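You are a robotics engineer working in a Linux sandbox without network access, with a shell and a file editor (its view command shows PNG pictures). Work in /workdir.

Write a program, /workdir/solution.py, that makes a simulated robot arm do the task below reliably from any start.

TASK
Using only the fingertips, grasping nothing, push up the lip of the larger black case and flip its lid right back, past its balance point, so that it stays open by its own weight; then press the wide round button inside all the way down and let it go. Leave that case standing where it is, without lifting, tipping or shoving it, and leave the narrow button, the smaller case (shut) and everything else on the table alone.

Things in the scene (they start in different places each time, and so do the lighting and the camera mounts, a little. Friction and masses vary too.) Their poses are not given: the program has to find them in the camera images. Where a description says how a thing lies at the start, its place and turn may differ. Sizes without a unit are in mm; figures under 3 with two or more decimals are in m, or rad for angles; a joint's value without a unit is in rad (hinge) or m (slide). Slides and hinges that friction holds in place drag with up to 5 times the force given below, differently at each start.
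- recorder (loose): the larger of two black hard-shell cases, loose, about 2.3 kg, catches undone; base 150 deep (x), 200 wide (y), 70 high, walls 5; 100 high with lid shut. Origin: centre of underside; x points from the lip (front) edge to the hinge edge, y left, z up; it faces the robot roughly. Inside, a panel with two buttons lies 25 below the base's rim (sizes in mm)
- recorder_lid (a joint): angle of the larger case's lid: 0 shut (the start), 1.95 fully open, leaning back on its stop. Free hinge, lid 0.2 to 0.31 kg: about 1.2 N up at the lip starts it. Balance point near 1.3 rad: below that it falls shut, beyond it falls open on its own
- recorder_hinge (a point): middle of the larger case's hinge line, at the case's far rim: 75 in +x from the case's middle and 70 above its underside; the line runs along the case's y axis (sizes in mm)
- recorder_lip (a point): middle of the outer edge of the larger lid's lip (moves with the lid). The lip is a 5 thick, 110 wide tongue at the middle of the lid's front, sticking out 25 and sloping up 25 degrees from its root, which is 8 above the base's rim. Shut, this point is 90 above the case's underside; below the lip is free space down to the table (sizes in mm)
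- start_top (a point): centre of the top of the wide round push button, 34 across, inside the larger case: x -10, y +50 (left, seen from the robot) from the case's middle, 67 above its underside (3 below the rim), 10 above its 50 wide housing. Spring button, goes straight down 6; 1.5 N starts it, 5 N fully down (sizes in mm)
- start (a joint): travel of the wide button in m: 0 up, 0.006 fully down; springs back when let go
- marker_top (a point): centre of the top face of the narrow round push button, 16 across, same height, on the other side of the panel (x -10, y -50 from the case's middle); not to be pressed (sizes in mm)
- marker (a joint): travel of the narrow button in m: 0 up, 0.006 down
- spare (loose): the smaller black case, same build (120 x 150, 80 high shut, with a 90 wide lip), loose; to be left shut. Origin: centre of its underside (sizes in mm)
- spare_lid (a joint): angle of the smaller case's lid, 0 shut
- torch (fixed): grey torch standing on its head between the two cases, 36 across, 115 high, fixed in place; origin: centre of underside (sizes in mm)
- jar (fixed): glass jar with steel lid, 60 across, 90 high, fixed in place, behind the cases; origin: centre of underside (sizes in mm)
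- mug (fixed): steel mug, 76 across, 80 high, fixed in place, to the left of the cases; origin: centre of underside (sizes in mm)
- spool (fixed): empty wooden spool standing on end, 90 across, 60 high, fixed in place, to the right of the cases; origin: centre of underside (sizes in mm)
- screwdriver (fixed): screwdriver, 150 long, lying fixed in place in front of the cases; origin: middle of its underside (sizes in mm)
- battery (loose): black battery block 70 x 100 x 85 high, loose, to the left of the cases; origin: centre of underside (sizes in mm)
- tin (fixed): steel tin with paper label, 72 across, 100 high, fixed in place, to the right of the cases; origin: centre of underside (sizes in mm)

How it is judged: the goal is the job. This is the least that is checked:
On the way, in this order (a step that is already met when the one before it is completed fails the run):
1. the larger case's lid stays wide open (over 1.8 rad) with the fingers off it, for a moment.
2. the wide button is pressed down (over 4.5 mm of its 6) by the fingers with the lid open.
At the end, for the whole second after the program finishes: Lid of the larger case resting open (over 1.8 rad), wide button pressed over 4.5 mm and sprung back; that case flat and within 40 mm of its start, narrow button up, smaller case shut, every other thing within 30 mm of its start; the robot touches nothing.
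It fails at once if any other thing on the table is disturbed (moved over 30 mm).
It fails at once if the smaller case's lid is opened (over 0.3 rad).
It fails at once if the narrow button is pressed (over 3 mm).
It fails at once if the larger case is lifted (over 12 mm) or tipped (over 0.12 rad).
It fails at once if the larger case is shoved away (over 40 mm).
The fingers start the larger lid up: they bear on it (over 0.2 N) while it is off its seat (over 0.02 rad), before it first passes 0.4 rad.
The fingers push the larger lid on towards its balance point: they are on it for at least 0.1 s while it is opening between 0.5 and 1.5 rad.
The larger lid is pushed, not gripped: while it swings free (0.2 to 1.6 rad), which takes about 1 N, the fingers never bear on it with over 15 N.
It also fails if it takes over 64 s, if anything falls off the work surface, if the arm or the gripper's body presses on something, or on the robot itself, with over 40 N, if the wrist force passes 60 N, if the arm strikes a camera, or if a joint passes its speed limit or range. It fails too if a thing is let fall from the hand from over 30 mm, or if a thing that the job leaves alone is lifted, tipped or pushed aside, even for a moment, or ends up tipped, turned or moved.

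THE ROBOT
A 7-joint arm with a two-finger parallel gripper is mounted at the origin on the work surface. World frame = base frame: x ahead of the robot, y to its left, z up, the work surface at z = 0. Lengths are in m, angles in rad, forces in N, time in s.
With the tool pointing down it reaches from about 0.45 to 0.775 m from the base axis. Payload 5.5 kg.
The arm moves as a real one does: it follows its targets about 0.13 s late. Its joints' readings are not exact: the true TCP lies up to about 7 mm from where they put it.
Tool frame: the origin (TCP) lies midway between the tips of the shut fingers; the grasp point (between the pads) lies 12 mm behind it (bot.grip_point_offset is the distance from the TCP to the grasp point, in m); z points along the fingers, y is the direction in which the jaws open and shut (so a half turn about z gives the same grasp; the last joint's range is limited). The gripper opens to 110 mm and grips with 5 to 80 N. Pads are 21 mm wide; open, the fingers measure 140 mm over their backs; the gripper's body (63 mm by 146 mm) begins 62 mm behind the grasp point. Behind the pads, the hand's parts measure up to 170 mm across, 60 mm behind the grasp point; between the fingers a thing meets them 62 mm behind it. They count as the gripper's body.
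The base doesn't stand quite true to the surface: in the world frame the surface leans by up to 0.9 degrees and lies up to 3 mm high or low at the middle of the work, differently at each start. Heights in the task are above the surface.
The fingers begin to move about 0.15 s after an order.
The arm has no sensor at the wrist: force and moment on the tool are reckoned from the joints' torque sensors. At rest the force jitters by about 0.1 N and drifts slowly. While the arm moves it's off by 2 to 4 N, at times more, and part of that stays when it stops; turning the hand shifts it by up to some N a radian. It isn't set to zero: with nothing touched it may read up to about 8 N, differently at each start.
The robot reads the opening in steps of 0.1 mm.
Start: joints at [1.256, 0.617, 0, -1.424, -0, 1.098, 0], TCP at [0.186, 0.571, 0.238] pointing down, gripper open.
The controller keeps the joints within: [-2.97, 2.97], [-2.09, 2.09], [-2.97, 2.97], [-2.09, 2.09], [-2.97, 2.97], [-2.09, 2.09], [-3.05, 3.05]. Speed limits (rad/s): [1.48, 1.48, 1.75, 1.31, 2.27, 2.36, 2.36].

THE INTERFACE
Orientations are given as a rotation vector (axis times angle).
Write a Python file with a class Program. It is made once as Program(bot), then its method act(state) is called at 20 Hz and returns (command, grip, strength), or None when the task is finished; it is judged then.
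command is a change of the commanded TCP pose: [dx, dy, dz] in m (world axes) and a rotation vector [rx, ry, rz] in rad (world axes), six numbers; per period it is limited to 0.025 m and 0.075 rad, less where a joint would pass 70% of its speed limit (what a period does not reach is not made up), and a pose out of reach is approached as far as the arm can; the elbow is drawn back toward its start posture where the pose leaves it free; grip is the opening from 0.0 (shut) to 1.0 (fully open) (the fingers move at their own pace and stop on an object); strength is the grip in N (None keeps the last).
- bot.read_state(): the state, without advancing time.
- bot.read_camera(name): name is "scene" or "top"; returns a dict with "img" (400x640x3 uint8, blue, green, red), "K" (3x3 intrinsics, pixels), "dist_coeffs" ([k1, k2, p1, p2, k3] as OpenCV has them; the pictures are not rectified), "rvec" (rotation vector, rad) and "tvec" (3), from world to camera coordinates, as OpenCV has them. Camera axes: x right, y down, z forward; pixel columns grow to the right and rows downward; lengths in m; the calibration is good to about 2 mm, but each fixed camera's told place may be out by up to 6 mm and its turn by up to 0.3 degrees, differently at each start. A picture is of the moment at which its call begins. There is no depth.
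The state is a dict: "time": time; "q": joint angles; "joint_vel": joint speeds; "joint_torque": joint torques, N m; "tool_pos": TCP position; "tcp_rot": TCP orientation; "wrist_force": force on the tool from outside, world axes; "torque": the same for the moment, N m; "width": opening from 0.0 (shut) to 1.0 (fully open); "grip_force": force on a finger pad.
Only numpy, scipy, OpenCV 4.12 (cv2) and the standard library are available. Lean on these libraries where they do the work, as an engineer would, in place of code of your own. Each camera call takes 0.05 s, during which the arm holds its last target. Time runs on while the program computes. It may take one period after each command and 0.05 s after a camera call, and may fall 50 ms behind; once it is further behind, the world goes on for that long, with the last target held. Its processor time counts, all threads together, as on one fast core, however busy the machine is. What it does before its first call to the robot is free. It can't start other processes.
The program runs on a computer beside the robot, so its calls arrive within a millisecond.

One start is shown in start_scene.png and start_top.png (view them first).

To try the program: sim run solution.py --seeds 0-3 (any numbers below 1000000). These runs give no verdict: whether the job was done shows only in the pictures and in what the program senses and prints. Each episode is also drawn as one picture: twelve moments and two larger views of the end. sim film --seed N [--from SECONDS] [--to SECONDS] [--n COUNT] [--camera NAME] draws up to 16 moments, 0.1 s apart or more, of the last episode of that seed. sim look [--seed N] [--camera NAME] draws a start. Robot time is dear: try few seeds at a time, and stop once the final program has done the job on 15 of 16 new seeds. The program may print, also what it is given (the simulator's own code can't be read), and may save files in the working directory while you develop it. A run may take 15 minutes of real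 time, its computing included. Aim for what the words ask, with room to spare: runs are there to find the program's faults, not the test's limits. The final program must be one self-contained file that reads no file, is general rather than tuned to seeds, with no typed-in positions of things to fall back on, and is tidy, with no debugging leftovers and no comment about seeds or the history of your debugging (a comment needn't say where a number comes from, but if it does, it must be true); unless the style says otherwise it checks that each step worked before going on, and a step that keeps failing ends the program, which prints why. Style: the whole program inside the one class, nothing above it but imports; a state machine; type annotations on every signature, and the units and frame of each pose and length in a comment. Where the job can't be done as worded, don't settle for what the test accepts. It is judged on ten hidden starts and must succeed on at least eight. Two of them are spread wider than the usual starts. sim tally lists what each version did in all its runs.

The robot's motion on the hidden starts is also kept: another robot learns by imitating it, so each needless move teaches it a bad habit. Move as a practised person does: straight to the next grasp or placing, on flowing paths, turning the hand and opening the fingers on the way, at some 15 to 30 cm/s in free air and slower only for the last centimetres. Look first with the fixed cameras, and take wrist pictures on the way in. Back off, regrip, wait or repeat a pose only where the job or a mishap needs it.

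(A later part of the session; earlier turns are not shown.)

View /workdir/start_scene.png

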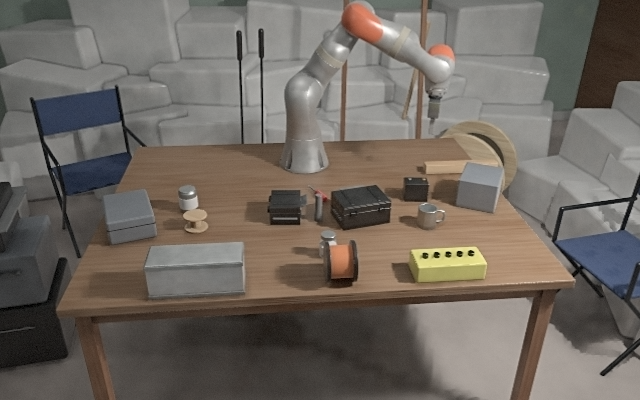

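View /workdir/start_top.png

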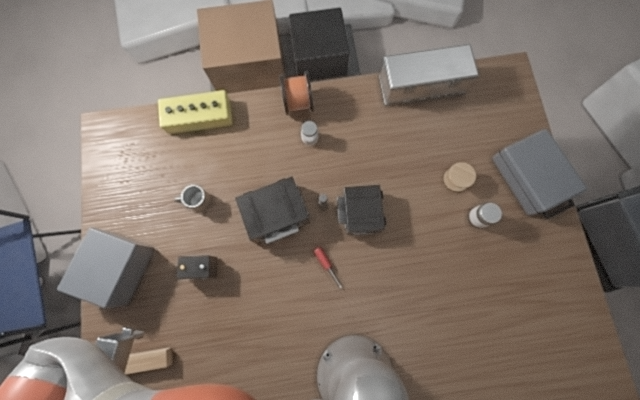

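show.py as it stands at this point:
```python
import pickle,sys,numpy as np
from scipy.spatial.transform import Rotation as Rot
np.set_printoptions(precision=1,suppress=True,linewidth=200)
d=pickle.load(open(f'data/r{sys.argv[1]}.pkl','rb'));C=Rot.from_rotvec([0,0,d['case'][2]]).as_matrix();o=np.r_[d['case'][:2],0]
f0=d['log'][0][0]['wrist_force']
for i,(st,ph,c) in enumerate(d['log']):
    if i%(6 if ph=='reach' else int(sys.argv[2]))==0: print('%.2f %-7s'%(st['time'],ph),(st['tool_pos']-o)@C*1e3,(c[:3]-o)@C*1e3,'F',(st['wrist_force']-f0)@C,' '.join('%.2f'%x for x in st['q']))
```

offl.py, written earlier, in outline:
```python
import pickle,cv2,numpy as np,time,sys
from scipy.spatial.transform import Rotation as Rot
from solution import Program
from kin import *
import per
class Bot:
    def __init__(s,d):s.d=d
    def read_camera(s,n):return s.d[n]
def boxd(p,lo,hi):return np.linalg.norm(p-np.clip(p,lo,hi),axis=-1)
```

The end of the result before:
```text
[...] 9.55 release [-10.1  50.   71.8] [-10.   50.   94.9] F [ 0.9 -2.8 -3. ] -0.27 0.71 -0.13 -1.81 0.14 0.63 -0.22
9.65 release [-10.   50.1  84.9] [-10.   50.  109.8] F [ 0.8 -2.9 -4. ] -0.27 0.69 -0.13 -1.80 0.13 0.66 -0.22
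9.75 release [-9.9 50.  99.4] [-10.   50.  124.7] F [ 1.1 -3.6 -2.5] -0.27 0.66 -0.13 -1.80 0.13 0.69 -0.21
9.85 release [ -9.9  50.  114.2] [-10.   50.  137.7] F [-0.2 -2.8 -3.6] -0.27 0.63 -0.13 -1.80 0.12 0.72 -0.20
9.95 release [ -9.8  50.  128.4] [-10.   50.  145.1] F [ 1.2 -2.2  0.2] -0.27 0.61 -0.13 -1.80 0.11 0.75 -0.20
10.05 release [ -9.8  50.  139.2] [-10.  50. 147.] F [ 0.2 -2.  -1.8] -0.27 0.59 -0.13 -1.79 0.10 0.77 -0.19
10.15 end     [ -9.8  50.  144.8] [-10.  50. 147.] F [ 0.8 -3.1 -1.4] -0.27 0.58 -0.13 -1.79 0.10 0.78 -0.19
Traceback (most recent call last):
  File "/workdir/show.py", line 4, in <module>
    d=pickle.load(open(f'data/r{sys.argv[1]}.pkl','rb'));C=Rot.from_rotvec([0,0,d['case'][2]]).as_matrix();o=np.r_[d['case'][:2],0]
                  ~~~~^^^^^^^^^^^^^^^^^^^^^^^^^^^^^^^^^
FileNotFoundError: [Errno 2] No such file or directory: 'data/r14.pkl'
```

```bash
cd /workdir; python3 show.py 2 1 | awk '$1>1.8' | cut -c1-90; sim film --seed 14 --from 5.2 --to 7.3 --n 12
```

View /workdir/pics/film_20_14.png

View /workdir/pics/film_19_3.png

```text
1.83 lift    [-140.9   16.8  145.4] [-139.9    1.4  116.8] F [-1.1 -2.9 -1.1] 1.19 0.49 -0
1.88 lift    [-140.5   11.2  136.7] [-139.4   -0.2  109.2] F [-1.7 -2.   0.7] 1.19 0.51 -0
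1.93 lift    [-140.2    6.8  128.3] [-138.4   -1.3  101.9] F [-1.5 -0.5  0.1] 1.18 0.53 -0
1.98 lift    [-139.8    3.7  120.3] [-136.9   -1.8   94.8] F [-0.6 -1.7  0.3] 1.18 0.55 -0
2.03 lift    [-139.3    1.5  112.5] [-134.9   -2.1   87.8] F [-1.2 -1.7  0.2] 1.17 0.57 -0
2.08 lift    [-138.3    0.   105.1] [-132.6   -2.2   80.9] F [-2.8 -2.1  0.2] 1.17 0.59 -0
2.13 lift    [-136.9   -0.9   97.9] [-130.1   -2.2   74.1] F [-3.1 -1.6  0.6] 1.16 0.61 -0
2.18 lift    [-135.1   -1.5   90.8] [-127.6   -2.2   67.8] F [-2.7 -2.2  1.7] 1.16 0.62 -0
2.23 lift    [-133.1   -1.8   83.8] [-125.1   -2.2   62.2] F [-3.6  0.1  0.7] 1.15 0.64 -0
2.28 lift    [-130.8   -2.    77.1] [-122.6   -2.2   57.6] F [-2.7 -0.6  0.4] 1.14 0.66 -0
2.33 lift    [-128.4   -2.1   70.8] [-120.1   -2.2   54. ] F [-2.7 -1.2  1.4] 1.14 0.67 -0
2.38 lift    [-126.    -2.2   65.1] [-117.5   -2.2   51.2] F [-1.9 -2.1  0.4] 1.13 0.69 -0
2.43 lift    [-123.5   -2.2   60.3] [-114.8   -2.2   49. ] F [-2.7 -1.8 -1. ] 1.12 0.70 -0
2.48 lift    [-121.    -2.2   56.3] [-112.1   -2.2   47.2] F [-2.2 -1.5 -2.7] 1.12 0.71 -0
2.53 lift    [-118.5   -2.3   53. ] [-109.1   -2.2   45.9] F [-2.3 -0.1 -2.7] 1.11 0.72 -0
2.58 lift    [-115.8   -2.2   50.5] [-106.    -2.2   45.1] F [-3.  -0.8 -1.2] 1.11 0.73 -0
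2.63 lift    [-113.1   -2.2   48.4] [-102.9   -2.2   44.9] F [-1.6 -3.  -0.3] 1.10 0.73 -0
2.68 lift    [-110.2   -2.3   46.9] [-100.2   -2.2   45.5] F [-3.2 -2.3  1.2] 1.09 0.74 -0
2.73 lift    [-107.2   -2.3   45.9] [-98.1  -2.2  46.8] F [-0.8 -2.5  0.7] 1.09 0.74 -0.40
2.78 lift    [-104.3   -2.3   45.6] [-96.8  -2.2  49. ] F [-1.2 -1.6 -0.1] 1.08 0.74 -0.40
2.83 lift    [-101.7   -2.3   45.9] [-96.1  -2.2  51.9] F [-2.9 -1.3 -0.9] 1.08 0.74 -0.40
2.88 lift    [-99.9  -2.4  46.8] [-95.9  -2.2  55.2] F [-9.1 -1.2 -3.1] 1.07 0.74 -0.40 -2
2.93 lift    [-98.4  -2.5  48.6] [-95.9  -2.2  58.7] F [-7.8 -1.1 -4. ] 1.07 0.74 -0.40 -2
2.98 lift    [-97.4  -2.4  51.1] [-95.8  -2.3  62.2] F [-7.2 -1.9 -4. ] 1.07 0.73 -0.40 -2
3.03 lift    [-96.8  -2.4  54.1] [-95.6  -2.3  65.7] F [-7.6 -3.1 -3. ] 1.07 0.72 -0.40 -2
3.08 lift    [-96.5  -2.4  57.3] [-95.2  -2.4  69.2] F [-5.  -3.7 -2.6] 1.07 0.72 -0.40 -2
3.13 lift    [-96.1  -2.4  60.8] [-94.7  -2.5  72.7] F [-2.6 -2.5 -2.4] 1.07 0.71 -0.40 -2
3.18 lift    [-95.7  -2.4  64.3] [-94.   -2.6  76.3] F [-1.9 -2.4 -1.4] 1.07 0.70 -0.40 -2
3.23 lift    [-95.3  -2.4  67.8] [-93.2  -2.7  80. ] F [-2.7 -2.5 -1.7] 1.07 0.69 -0.40 -2
3.28 lift    [-94.8  -2.5  71.3] [-92.3  -2.9  84. ] F [-1.9 -2.3 -2. ] 1.07 0.68 -0.40 -2
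3.33 lift    [-94.2  -2.6  74.9] [-91.3  -3.   88.3] F [-1.9 -2.3 -1.7] 1.07 0.67 -0.40 -2
3.38 lift    [-93.4  -2.7  78.6] [-90.2  -3.2  93. ] F [-0.8 -2.  -2.2] 1.07 0.67 -0.41 -2
3.43 lift    [-92.6  -2.8  82.6] [-88.8  -3.4  98.2] F [-1.9 -2.2 -2.7] 1.07 0.66 -0.41 -2
3.48 lift    [-91.6  -3.   86.8] [-87.2  -3.5 103.8] F [-2.7 -2.6 -1.8] 1.07 0.65 -0.41 -2
3.53 lift    [-90.5  -3.1  91.4] [-85.2  -3.7 109.9] F [-2.8 -3.1 -2.1] 1.06 0.64 -0.41 -2
3.58 lift    [-89.2  -3.3  96.4] [-82.8  -3.8 116.4] F [-2.3 -2.2 -0.2] 1.06 0.63 -0.41 -2
3.63 lift    [-87.6  -3.4 101.9] [-79.9  -3.9 123. ] F [-2.6 -1.4 -1.8] 1.06 0.61 -0.41 -2
3.68 lift    [-85.8  -3.5 107.7] [-76.8  -3.9 129.7] F [-3.3 -2.3 -2.5] 1.05 0.60 -0.41 -2
3.73 lift    [-83.4  -3.6 114. ] [-73.3  -4.  136.3] F [-3.9 -1.4 -2.6] 1.05 0.59 -0.40 -2
3.78 lift    [-80.8  -3.7 120.4] [-69.5  -4.  142.9] F [-3.4 -0.6 -1. ] 1.04 0.57 -0.40 -2
3.83 lift    [-77.7  -3.8 126.9] [-65.5  -4.  149.2] F [-4.3 -0.2 -1.3] 1.03 0.56 -0.40 -2
3.88 lift    [-74.4  -3.8 133.5] [-61.3  -3.9 155.4] F [-2.8 -1.6 -1.5] 1.03 0.55 -0.39 -2
3.93 lift    [-70.8  -3.8 140. ] [-56.8  -3.9 161.5] F [-3.3 -1.3 -1.1] 1.02 0.54 -0.39 -2
3.98 lift    [-66.9  -3.8 146.4] [-52.   -3.8 167.2] F [-2.7 -1.7 -2.4] 1.01 0.53 -0.39 -1
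4.03 lift    [-62.7  -3.8 152.6] [-46.9  -3.7 172.8] F [-2.  -3.1 -2.7] 1.00 0.52 -0.38 -1
4.08 lift    [-58.3  -3.7 158.7] [-41.6  -3.5 178.1] F [-2.4 -2.1 -0.7] 0.99 0.51 -0.38 -1
4.13 lift    [-53.6  -3.7 164.5] [-36.   -3.4 183.1] F [-4.5 -2.8 -0.4] 0.97 0.50 -0.37 -1
4.18 lift    [-48.7  -3.6 170.2] [-30.1  -3.2 187.9] F [-7.6 -3.3  2. ] 0.96 0.50 -0.36 -1
4.23 lift    [-43.6  -3.5 175.5] [-24.1  -3.1 192.3] F [-5.9 -1.8  1.6] 0.95 0.49 -0.36 -1
4.28 lift    [-38.1  -3.4 180.6] [-17.7  -2.9 196.4] F [-3.3 -2.6  0.9] 0.94 0.49 -0.35 -1
4.33 lift    [-32.3  -3.2 185.5] [-11.3  -2.8 200.2] F [-1.9 -3.1 -0.2] 0.92 0.49 -0.34 -1
4.38 lift    [-26.3  -3.1 190. ] [ -4.6  -2.6 203.7] F [-1.8 -2.9  1.4] 0.91 0.48 -0.34 -1
4.43 lift    [-20.1  -2.9 194.3] [  2.2  -2.4 207. ] F [-3.7 -0.8  1.2] 0.89 0.48 -0.33 -1
4.48 lift    [-13.7  -2.7 198.2] [  9.   -2.3 210.1] F [-2.9 -1.9 -0.5] 0.88 0.49 -0.32 -1
4.53 lift    [ -7.1  -2.6 201.9] [ 15.9  -2.1 213.1] F [-4.9 -1.9  2.2] 0.86 0.49 -0.31 -1
4.58 lift    [ -0.4  -2.4 205.4] [ 22.9  -1.9 215.8] F [-3.3 -1.1  0.9] 0.85 0.49 -0.30 -1
4.63 lift    [  6.4  -2.3 208.6] [ 29.9  -1.7 218.4] F [-2.6 -2.1 -0.8] 0.83 0.50 -0.29 -1
4.68 lift    [ 13.3  -2.1 211.6] [ 36.9  -1.6 220.7] F [-3.6 -3.4 -0. ] 0.82 0.50 -0.29 -1
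4.73 lift    [ 20.2  -1.9 214.4] [ 43.8  -1.4 222.8] F [-1.4 -1.3 -0.7] 0.81 0.51 -0.28 -1
4.78 lift    [ 27.2  -1.7 217.1] [ 50.6  -1.2 224.6] F [-1.7 -2.  -1.9] 0.79 0.51 -0.27 -1
4.83 lift    [ 34.1  -1.5 219.5] [ 57.2  -1.  226. ] F [-2.3 -1.7 -0.4] 0.78 0.52 -0.26 -1
4.88 lift    [ 41.   -1.4 221.7] [ 63.6  -0.9 227.2] F [-0.9 -2.6  0.5] 0.77 0.53 -0.26 -1
4.93 lift    [ 47.8  -1.2 223.6] [ 69.7  -0.7 228. ] F [-3.4 -1.6 -0.2] 0.75 0.54 -0.25 -1
4.98 lift    [ 54.4  -1.  225.2] [ 75.6  -0.5 228.5] F [-1.9 -1.4 -0.3] 0.74 0.54 -0.24 -1
5.03 hover   [ 60.8  -0.8 226.4] [ 80.6  -0.1 228.3] F [-2.3 -0.6 -1.9] 0.73 0.55 -0.23 -1
5.08 hover   [ 67.1  -0.7 227.3] [ 83.7   0.7 227.1] F [-1.5 -1.7 -0.7] 0.72 0.56 -0.23 -1
5.13 hover   [ 72.8  -0.4 227.9] [ 84.4   2.1 224.4] F [-2.5 -2.5  0.3] 0.71 0.57 -0.22 -1
5.18 hover   [ 77.6  -0.  227.7] [ 81.8   4.4 219.8] F [-1.5 -2.3  0.6] 0.70 0.58 -0.22 -1
5.23 hover   [ 80.9   0.7 226.6] [ 76.9   7.4 213.9] F [-2.3 -2.8  2. ] 0.69 0.59 -0.21 -1
5.28 hover   [ 81.9   2.1 224.2] [ 70.4  10.7 207.1] F [-1.5 -2.5  1.8] 0.68 0.59 -0.20 -1
5.33 hover   [ 80.5   4.  220.3] [ 63.1  14.3 199.8] F [-1.  -2.8  1.8] 0.68 0.60 -0.19 -1
5.38 hover   [ 76.9   6.6 215. ] [ 55.8  17.9 192.5] F [-1.8 -2.1  0.4] 0.67 0.61 -0.18 -1
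5.43 hover   [ 71.6   9.7 208.8] [ 48.5  21.4 185.2] F [-1.3 -1.5  1.4] 0.67 0.62 -0.17 -1
5.48 hover   [ 65.3  13.  202. ] [ 41.1  25.  178. ] F [-1.7 -2.   1. ] 0.66 0.63 -0.16 -1
5.53 hover   [ 58.4  16.5 195. ] [ 33.8  28.6 170.7] F [-1.8 -1.6  0.1] 0.66 0.64 -0.15 -1
5.58 hover   [ 51.4  20.1 187.9] [ 26.5  32.1 163.4] F [-2.4 -1.1  0.2] 0.66 0.65 -0.14 -1
5.63 hover   [ 44.2  23.6 180.6] [ 19.2  35.7 156.1] F [-1.5 -2.4  0.6] 0.66 0.66 -0.13 -1
5.68 hover   [ 36.9  27.2 173.4] [ 11.9  39.3 148.8] F [-1.6 -3.   0.6] 0.66 0.67 -0.12 -1
5.73 descend [ 29.6  30.8 166.1] [  5.1  42.6 141.5] F [-1.2 -3.5  0.9] 0.65 0.68 -0.11 -1
5.88 descend [ 14.3  38.2 150.9] [ -0.9  45.5 134.2] F [-1.4 -2.4  1.3] 0.65 0.71 -0.09 -1
5.93 descend [ 11.1  39.8 147.6] [ -5.4  47.8 126.7] F [-1.7 -2.4  2.7] 0.65 0.72 -0.09 -1
5.98 descend [  6.5  42.  142.4] [ -8.2  49.1 119.3] F [-1.5 -2.7  1.3] 0.65 0.73 -0.08 -1
6.03 descend [  1.7  44.5 136.1] [ -9.5  49.8 112.3] F [-1.  -1.2  0.5] 0.65 0.74 -0.07 -1
6.08 descend [ -2.6  46.6 129.2] [-10.   50.  105.9] F [-1.1  0.6  0.2] 0.64 0.75 -0.07 -1
6.13 descend [ -5.7  48.1 122.2] [-10.   50.  100.5] F [-2.1 -2.   0.7] 0.64 0.76 -0.06 -1
6.18 descend [ -7.7  49.1 115.3] [-10.   50.   95.9] F [-1.7 -0.6 -0.6] 0.64 0.77 -0.06 -1
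6.23 descend [ -8.9  49.6 109. ] [-10.   50.   91.9] F [-0.  -2.2  0.3] 0.64 0.78 -0.06 -1
6.28 press   [ -9.4  49.8 103.4] [-10.   50.   88.4] F [-1.1 -3.2 -1.1] 0.64 0.79 -0.05 -1
6.33 press   [-9.7 49.9 98.4] [-10.   50.   85.3] F [ 0.2 -3.6 -0.9] 0.64 0.80 -0.05 -1.51
6.38 press   [-9.9 49.9 94.1] [-10.   50.   82.6] F [-1.7 -2.4 -0.5] 0.64 0.81 -0.05 -1.51
6.43 press   [-10.   50.   90.3] [-10.   50.   81.5] F [-2.1 -1.6  0.2] 0.64 0.81 -0.05 -1
6.48 press   [-10.  50.  87.] [-10.   50.   80.4] F [-3.7 -1.6 -1.2] 0.64 0.82 -0.05 -1.51
6.53 press   [-10.   50.   84.4] [-10.   50.   79.3] F [-2.9 -2.4 -0.2] 0.64 0.82 -0.05 -1
6.58 press   [-10.1  50.   82.6] [-10.   50.   78.2] F [-2.9 -2.  -0.2] 0.63 0.83 -0.05 -1
6.63 press   [-10.   50.   81.2] [-10.   50.   77.1] F [-3.3 -1.3  0.5] 0.63 0.83 -0.05 -1
6.68 press   [-10.   50.   79.9] [-10.  50.  76.] F [-2.6 -1.5 -0. ] 0.63 0.83 -0.04 -1.51
6.73 press   [-10.   50.   78.7] [-10.   50.   74.9] F [-1.7 -1.7 -0.4] 0.63 0.83 -0.04 -1
6.78 press   [-10.   50.   77.6] [-10.   50.   73.8] F [-1.1 -2.3 -0.2] 0.63 0.84 -0.04 -1
6.83 press   [-10.   50.   76.5] [-10.   50.   72.7] F [-1.3 -2.   0.8] 0.63 0.84 -0.04 -1
6.88 press   [-10.   50.   75.4] [-10.   50.   71.6] F [-0.5 -1.2  0.7] 0.63 0.84 -0.04 -1
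6.93 press   [-10.   50.   74.3] [-10.   50.   70.5] F [-1.4 -1.2  0.5] 0.63 0.84 -0.04 -1
6.98 press   [-10.   50.   73.2] [-10.   50.   69.4] F [-1.5 -1.2  2.7] 0.63 0.84 -0.04 -1
7.03 press   [-10.   50.   72.1] [-10.   50.   68.6] F [-2.5 -1.6  3.5] 0.63 0.84 -0.04 -1
7.08 press   [-10.   50.   71.1] [-10.   50.   67.8] F [-2.9 -2.   3.3] 0.63 0.85 -0.04 -1
7.13 press   [-9.9 50.  70. ] [-10.   50.   67.1] F [-2.7 -1.5  4.4] 0.63 0.85 -0.04 -1.51
7.18 press   [-9.9 50.1 69.1] [-10.   50.   66.7] F [-3.5 -1.1  5.6] 0.63 0.85 -0.04 -1.51
7.23 press   [-9.9 50.1 68.3] [-10.   50.   66.4] F [-4.  -1.3  5.5] 0.63 0.85 -0.04 -1.51
7.28 press   [-9.9 50.1 67.7] [-10.  50.  66.] F [-4.4 -1.   6.1] 0.63 0.85 -0.04 -1.51 0.
7.33 press   [-9.9 50.1 67.2] [-10.   50.   65.7] F [-5.  -0.9 12.2] 0.63 0.85 -0.03 -1.51
7.38 release [-9.8 50.1 67. ] [-10.   50.   66.2] F [-7.5 -2.2 22.2] 0.63 0.85 -0.03 -1.51
7.43 release [-9.8 50.2 66.8] [-10.   50.   67.5] F [-9.6 -3.2 29.5] 0.63 0.85 -0.03 -1.51
7.48 release [-9.8 50.1 66.9] [-10.   50.   70.3] F [-10.   -3.2  28.3] 0.63 0.85 -0.03 -1
7.53 release [-9.9 50.1 67.2] [-10.   50.   74.9] F [-6.7 -2.7 13.2] 0.62 0.85 -0.03 -1.51
7.58 release [-9.9 50.  68.2] [-10.   50.   80.9] F [-3.3 -0.6  3.5] 0.62 0.85 -0.03 -1.51
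7.63 release [-10.   50.   70.6] [-10.   50.   87.9] F [-3.2 -1.1  0.6] 0.62 0.85 -0.03 -1
7.68 release [-10.   50.   74.5] [-10.   50.   95.3] F [-2.9 -2.3 -2.9] 0.62 0.84 -0.03 -1
7.73 release [-10.1  50.   79.7] [-10.   50.  102.7] F [-1.8 -1.3 -2.7] 0.62 0.83 -0.03 -1
7.78 release [-10.   50.   85.9] [-10.  50. 110.] F [-2.8 -0.3 -2.4] 0.62 0.82 -0.03 -1.51
7.83 release [-10.   50.   92.7] [-10.   50.  117.4] F [-1.3 -1.8 -1.1] 0.62 0.81 -0.03 -1
7.88 release [-10.   50.   99.9] [-10.   50.  124.8] F [-2.5 -2.4 -1.9] 0.62 0.80 -0.03 -1
7.93 release [ -9.9  50.  107.2] [-10.   50.  131.8] F [-1.9 -2.8 -0.6] 0.62 0.79 -0.03 -1
7.98 release [ -9.9  50.  114.5] [-10.   50.  137.8] F [-1.3 -3.1 -0.2] 0.62 0.78 -0.03 -1
8.03 release [ -9.9  50.1 121.7] [-10.   50.  142.4] F [-1.  -1.2 -1.3] 0.62 0.76 -0.03 -1
8.08 release [ -9.9  50.1 128.5] [-10.   50.  145.2] F [-2.  -0.4  1.3] 0.62 0.75 -0.03 -1
8.13 release [ -9.8  50.1 134.5] [-10.   50.  146.5] F [-2.6 -1.2  0.9] 0.62 0.75 -0.03 -1
8.18 release [ -9.8  50.1 139.3] [-10.  50. 147.] F [-2.4 -1.7  0.2] 0.62 0.74 -0.03 -1.50
8.23 release [ -9.8  50.1 142.8] [-10.  50. 147.] F [-3.1 -1.3  0. ] 0.62 0.73 -0.03 -1.50
8.28 end     [ -9.8  50.1 144.9] [-10.  50. 147.] F [-2.6 -1.8 -0.3] 0.62 0.73 -0.03 -1.50
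picture: /workdir/pics/part_0_14.png
```

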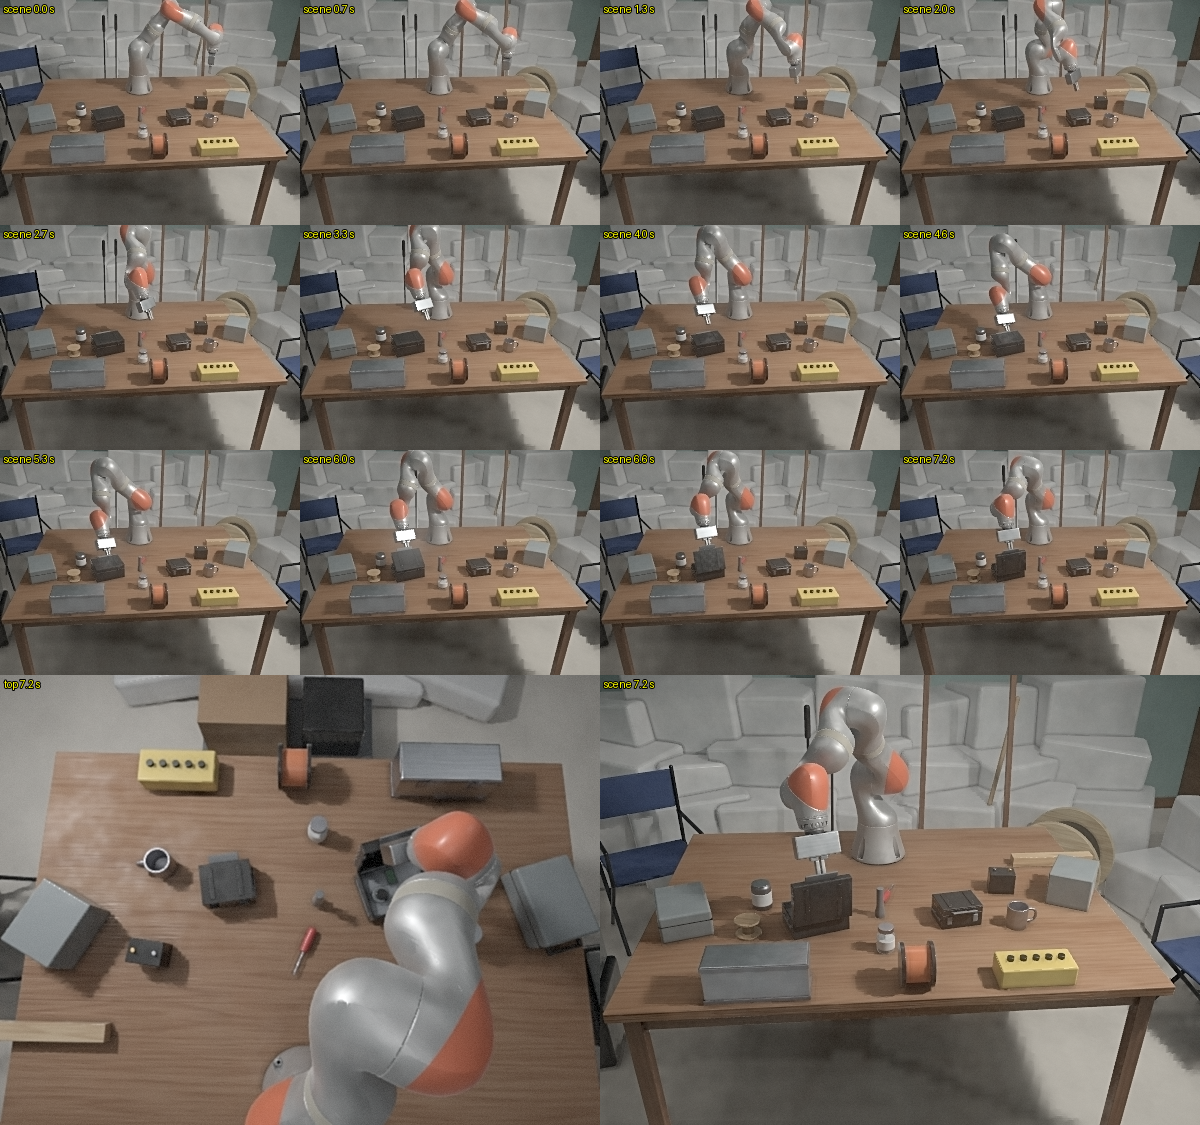

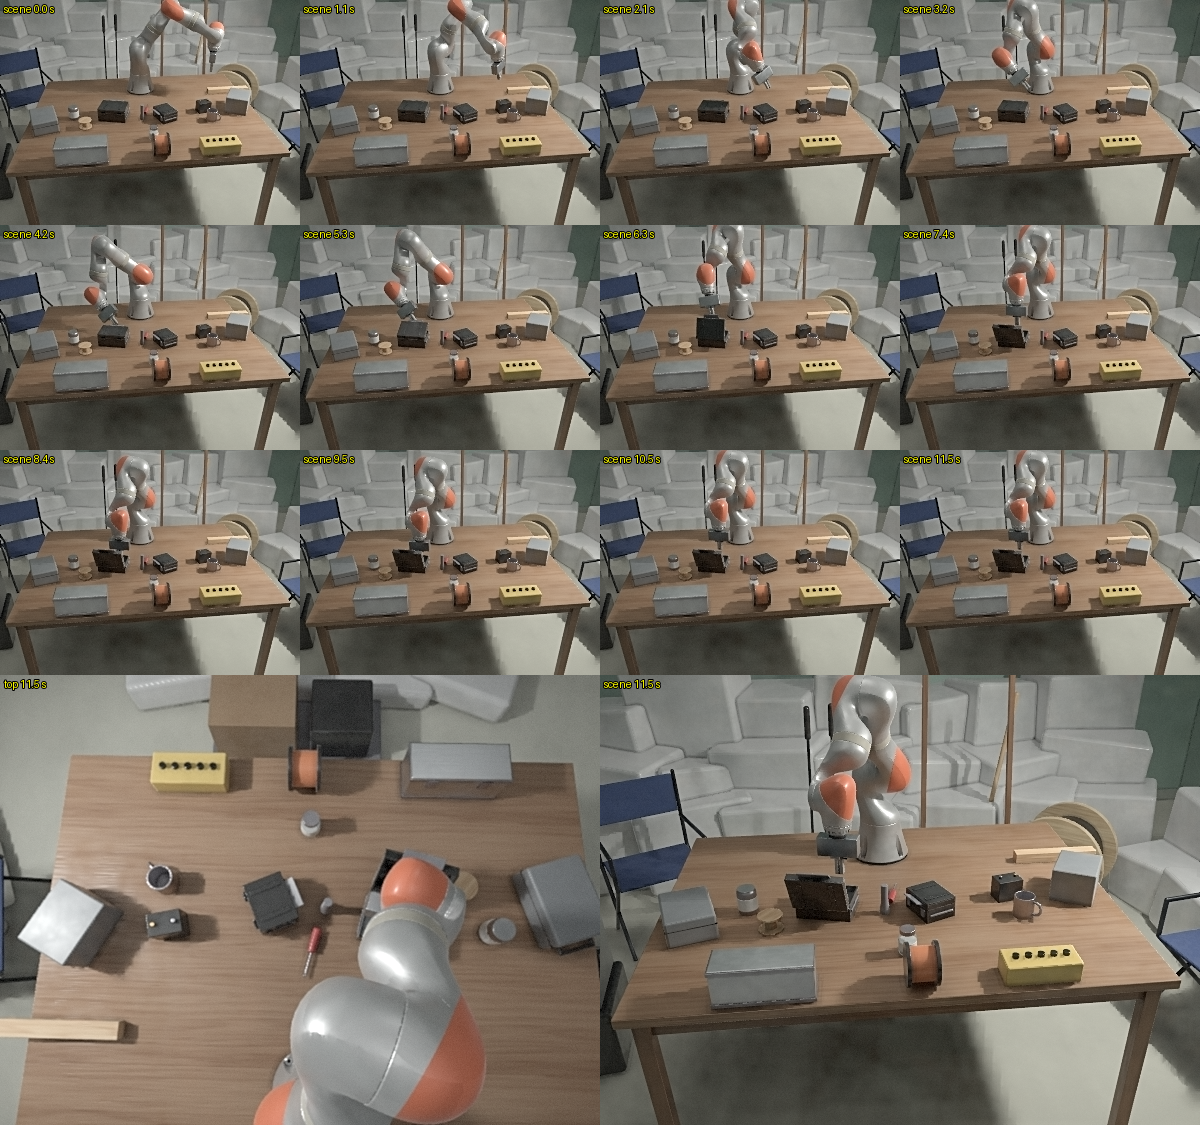

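View /workdir/pics/part_0_14.png

```bash
cd /workdir; sim film --seed 14 --from 6.7 --to 7.24 --n 6 --camera top; python3 - <<'E'
from offl import *
d=pickle.load(open('data/s14.pkl','rb'));P=Program(Bot(d));r,tr=simulate(P)
for i,(p,R) in enumerate(tr):
    if i>90 and i%3==0: print(i*.05+.05,(p-np.r_[P.case[:2],0])@P.yaw(P.case[2]).as_matrix())
E
```

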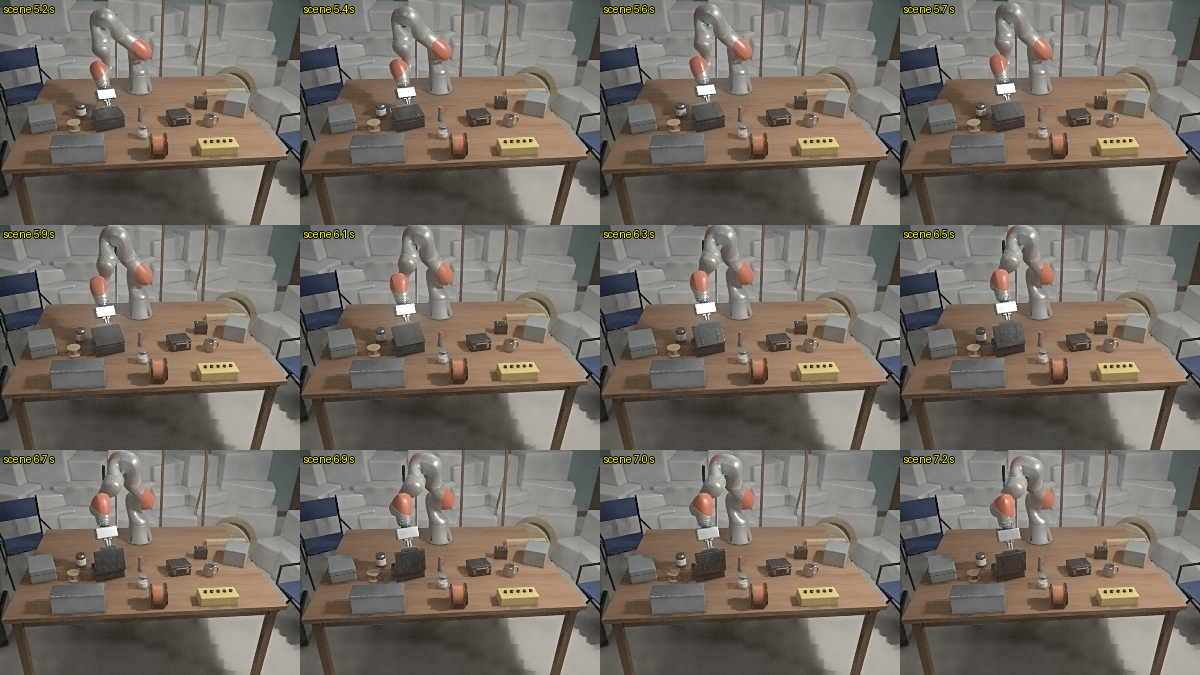

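```text
picture: /workdir/pics/part_1_14.png
4.7 [-0.104  0.037  0.054]
4.8500000000000005 [-0.097  0.037  0.058]
5.0 [-0.095  0.036  0.067]
5.15 [-0.093  0.035  0.079]
5.3 [-0.089  0.034  0.092]
5.45 [-0.083  0.031  0.11 ]
5.6000000000000005 [-0.074  0.026  0.13 ]
5.75 [-0.063  0.022  0.149]
5.9 [-0.05   0.017  0.166]
6.05 [-0.034  0.014  0.182]
6.2 [-0.016  0.011  0.195]
6.3500000000000005 [0.003 0.009 0.207]
6.5 [0.023 0.007 0.217]
6.65 [0.044 0.005 0.224]
6.8 [0.064 0.003 0.228]
6.95 [0.081 0.001 0.228]
7.1000000000000005 [0.082 0.005 0.22 ]
7.25 [0.063 0.014 0.2  ]
7.4 [0.041 0.025 0.178]
7.55 [0.019 0.036 0.156]
7.7 [-0.001  0.046  0.134]
7.8500000000000005 [-0.01   0.05   0.112]
8.0 [-0.01   0.05   0.096]
```

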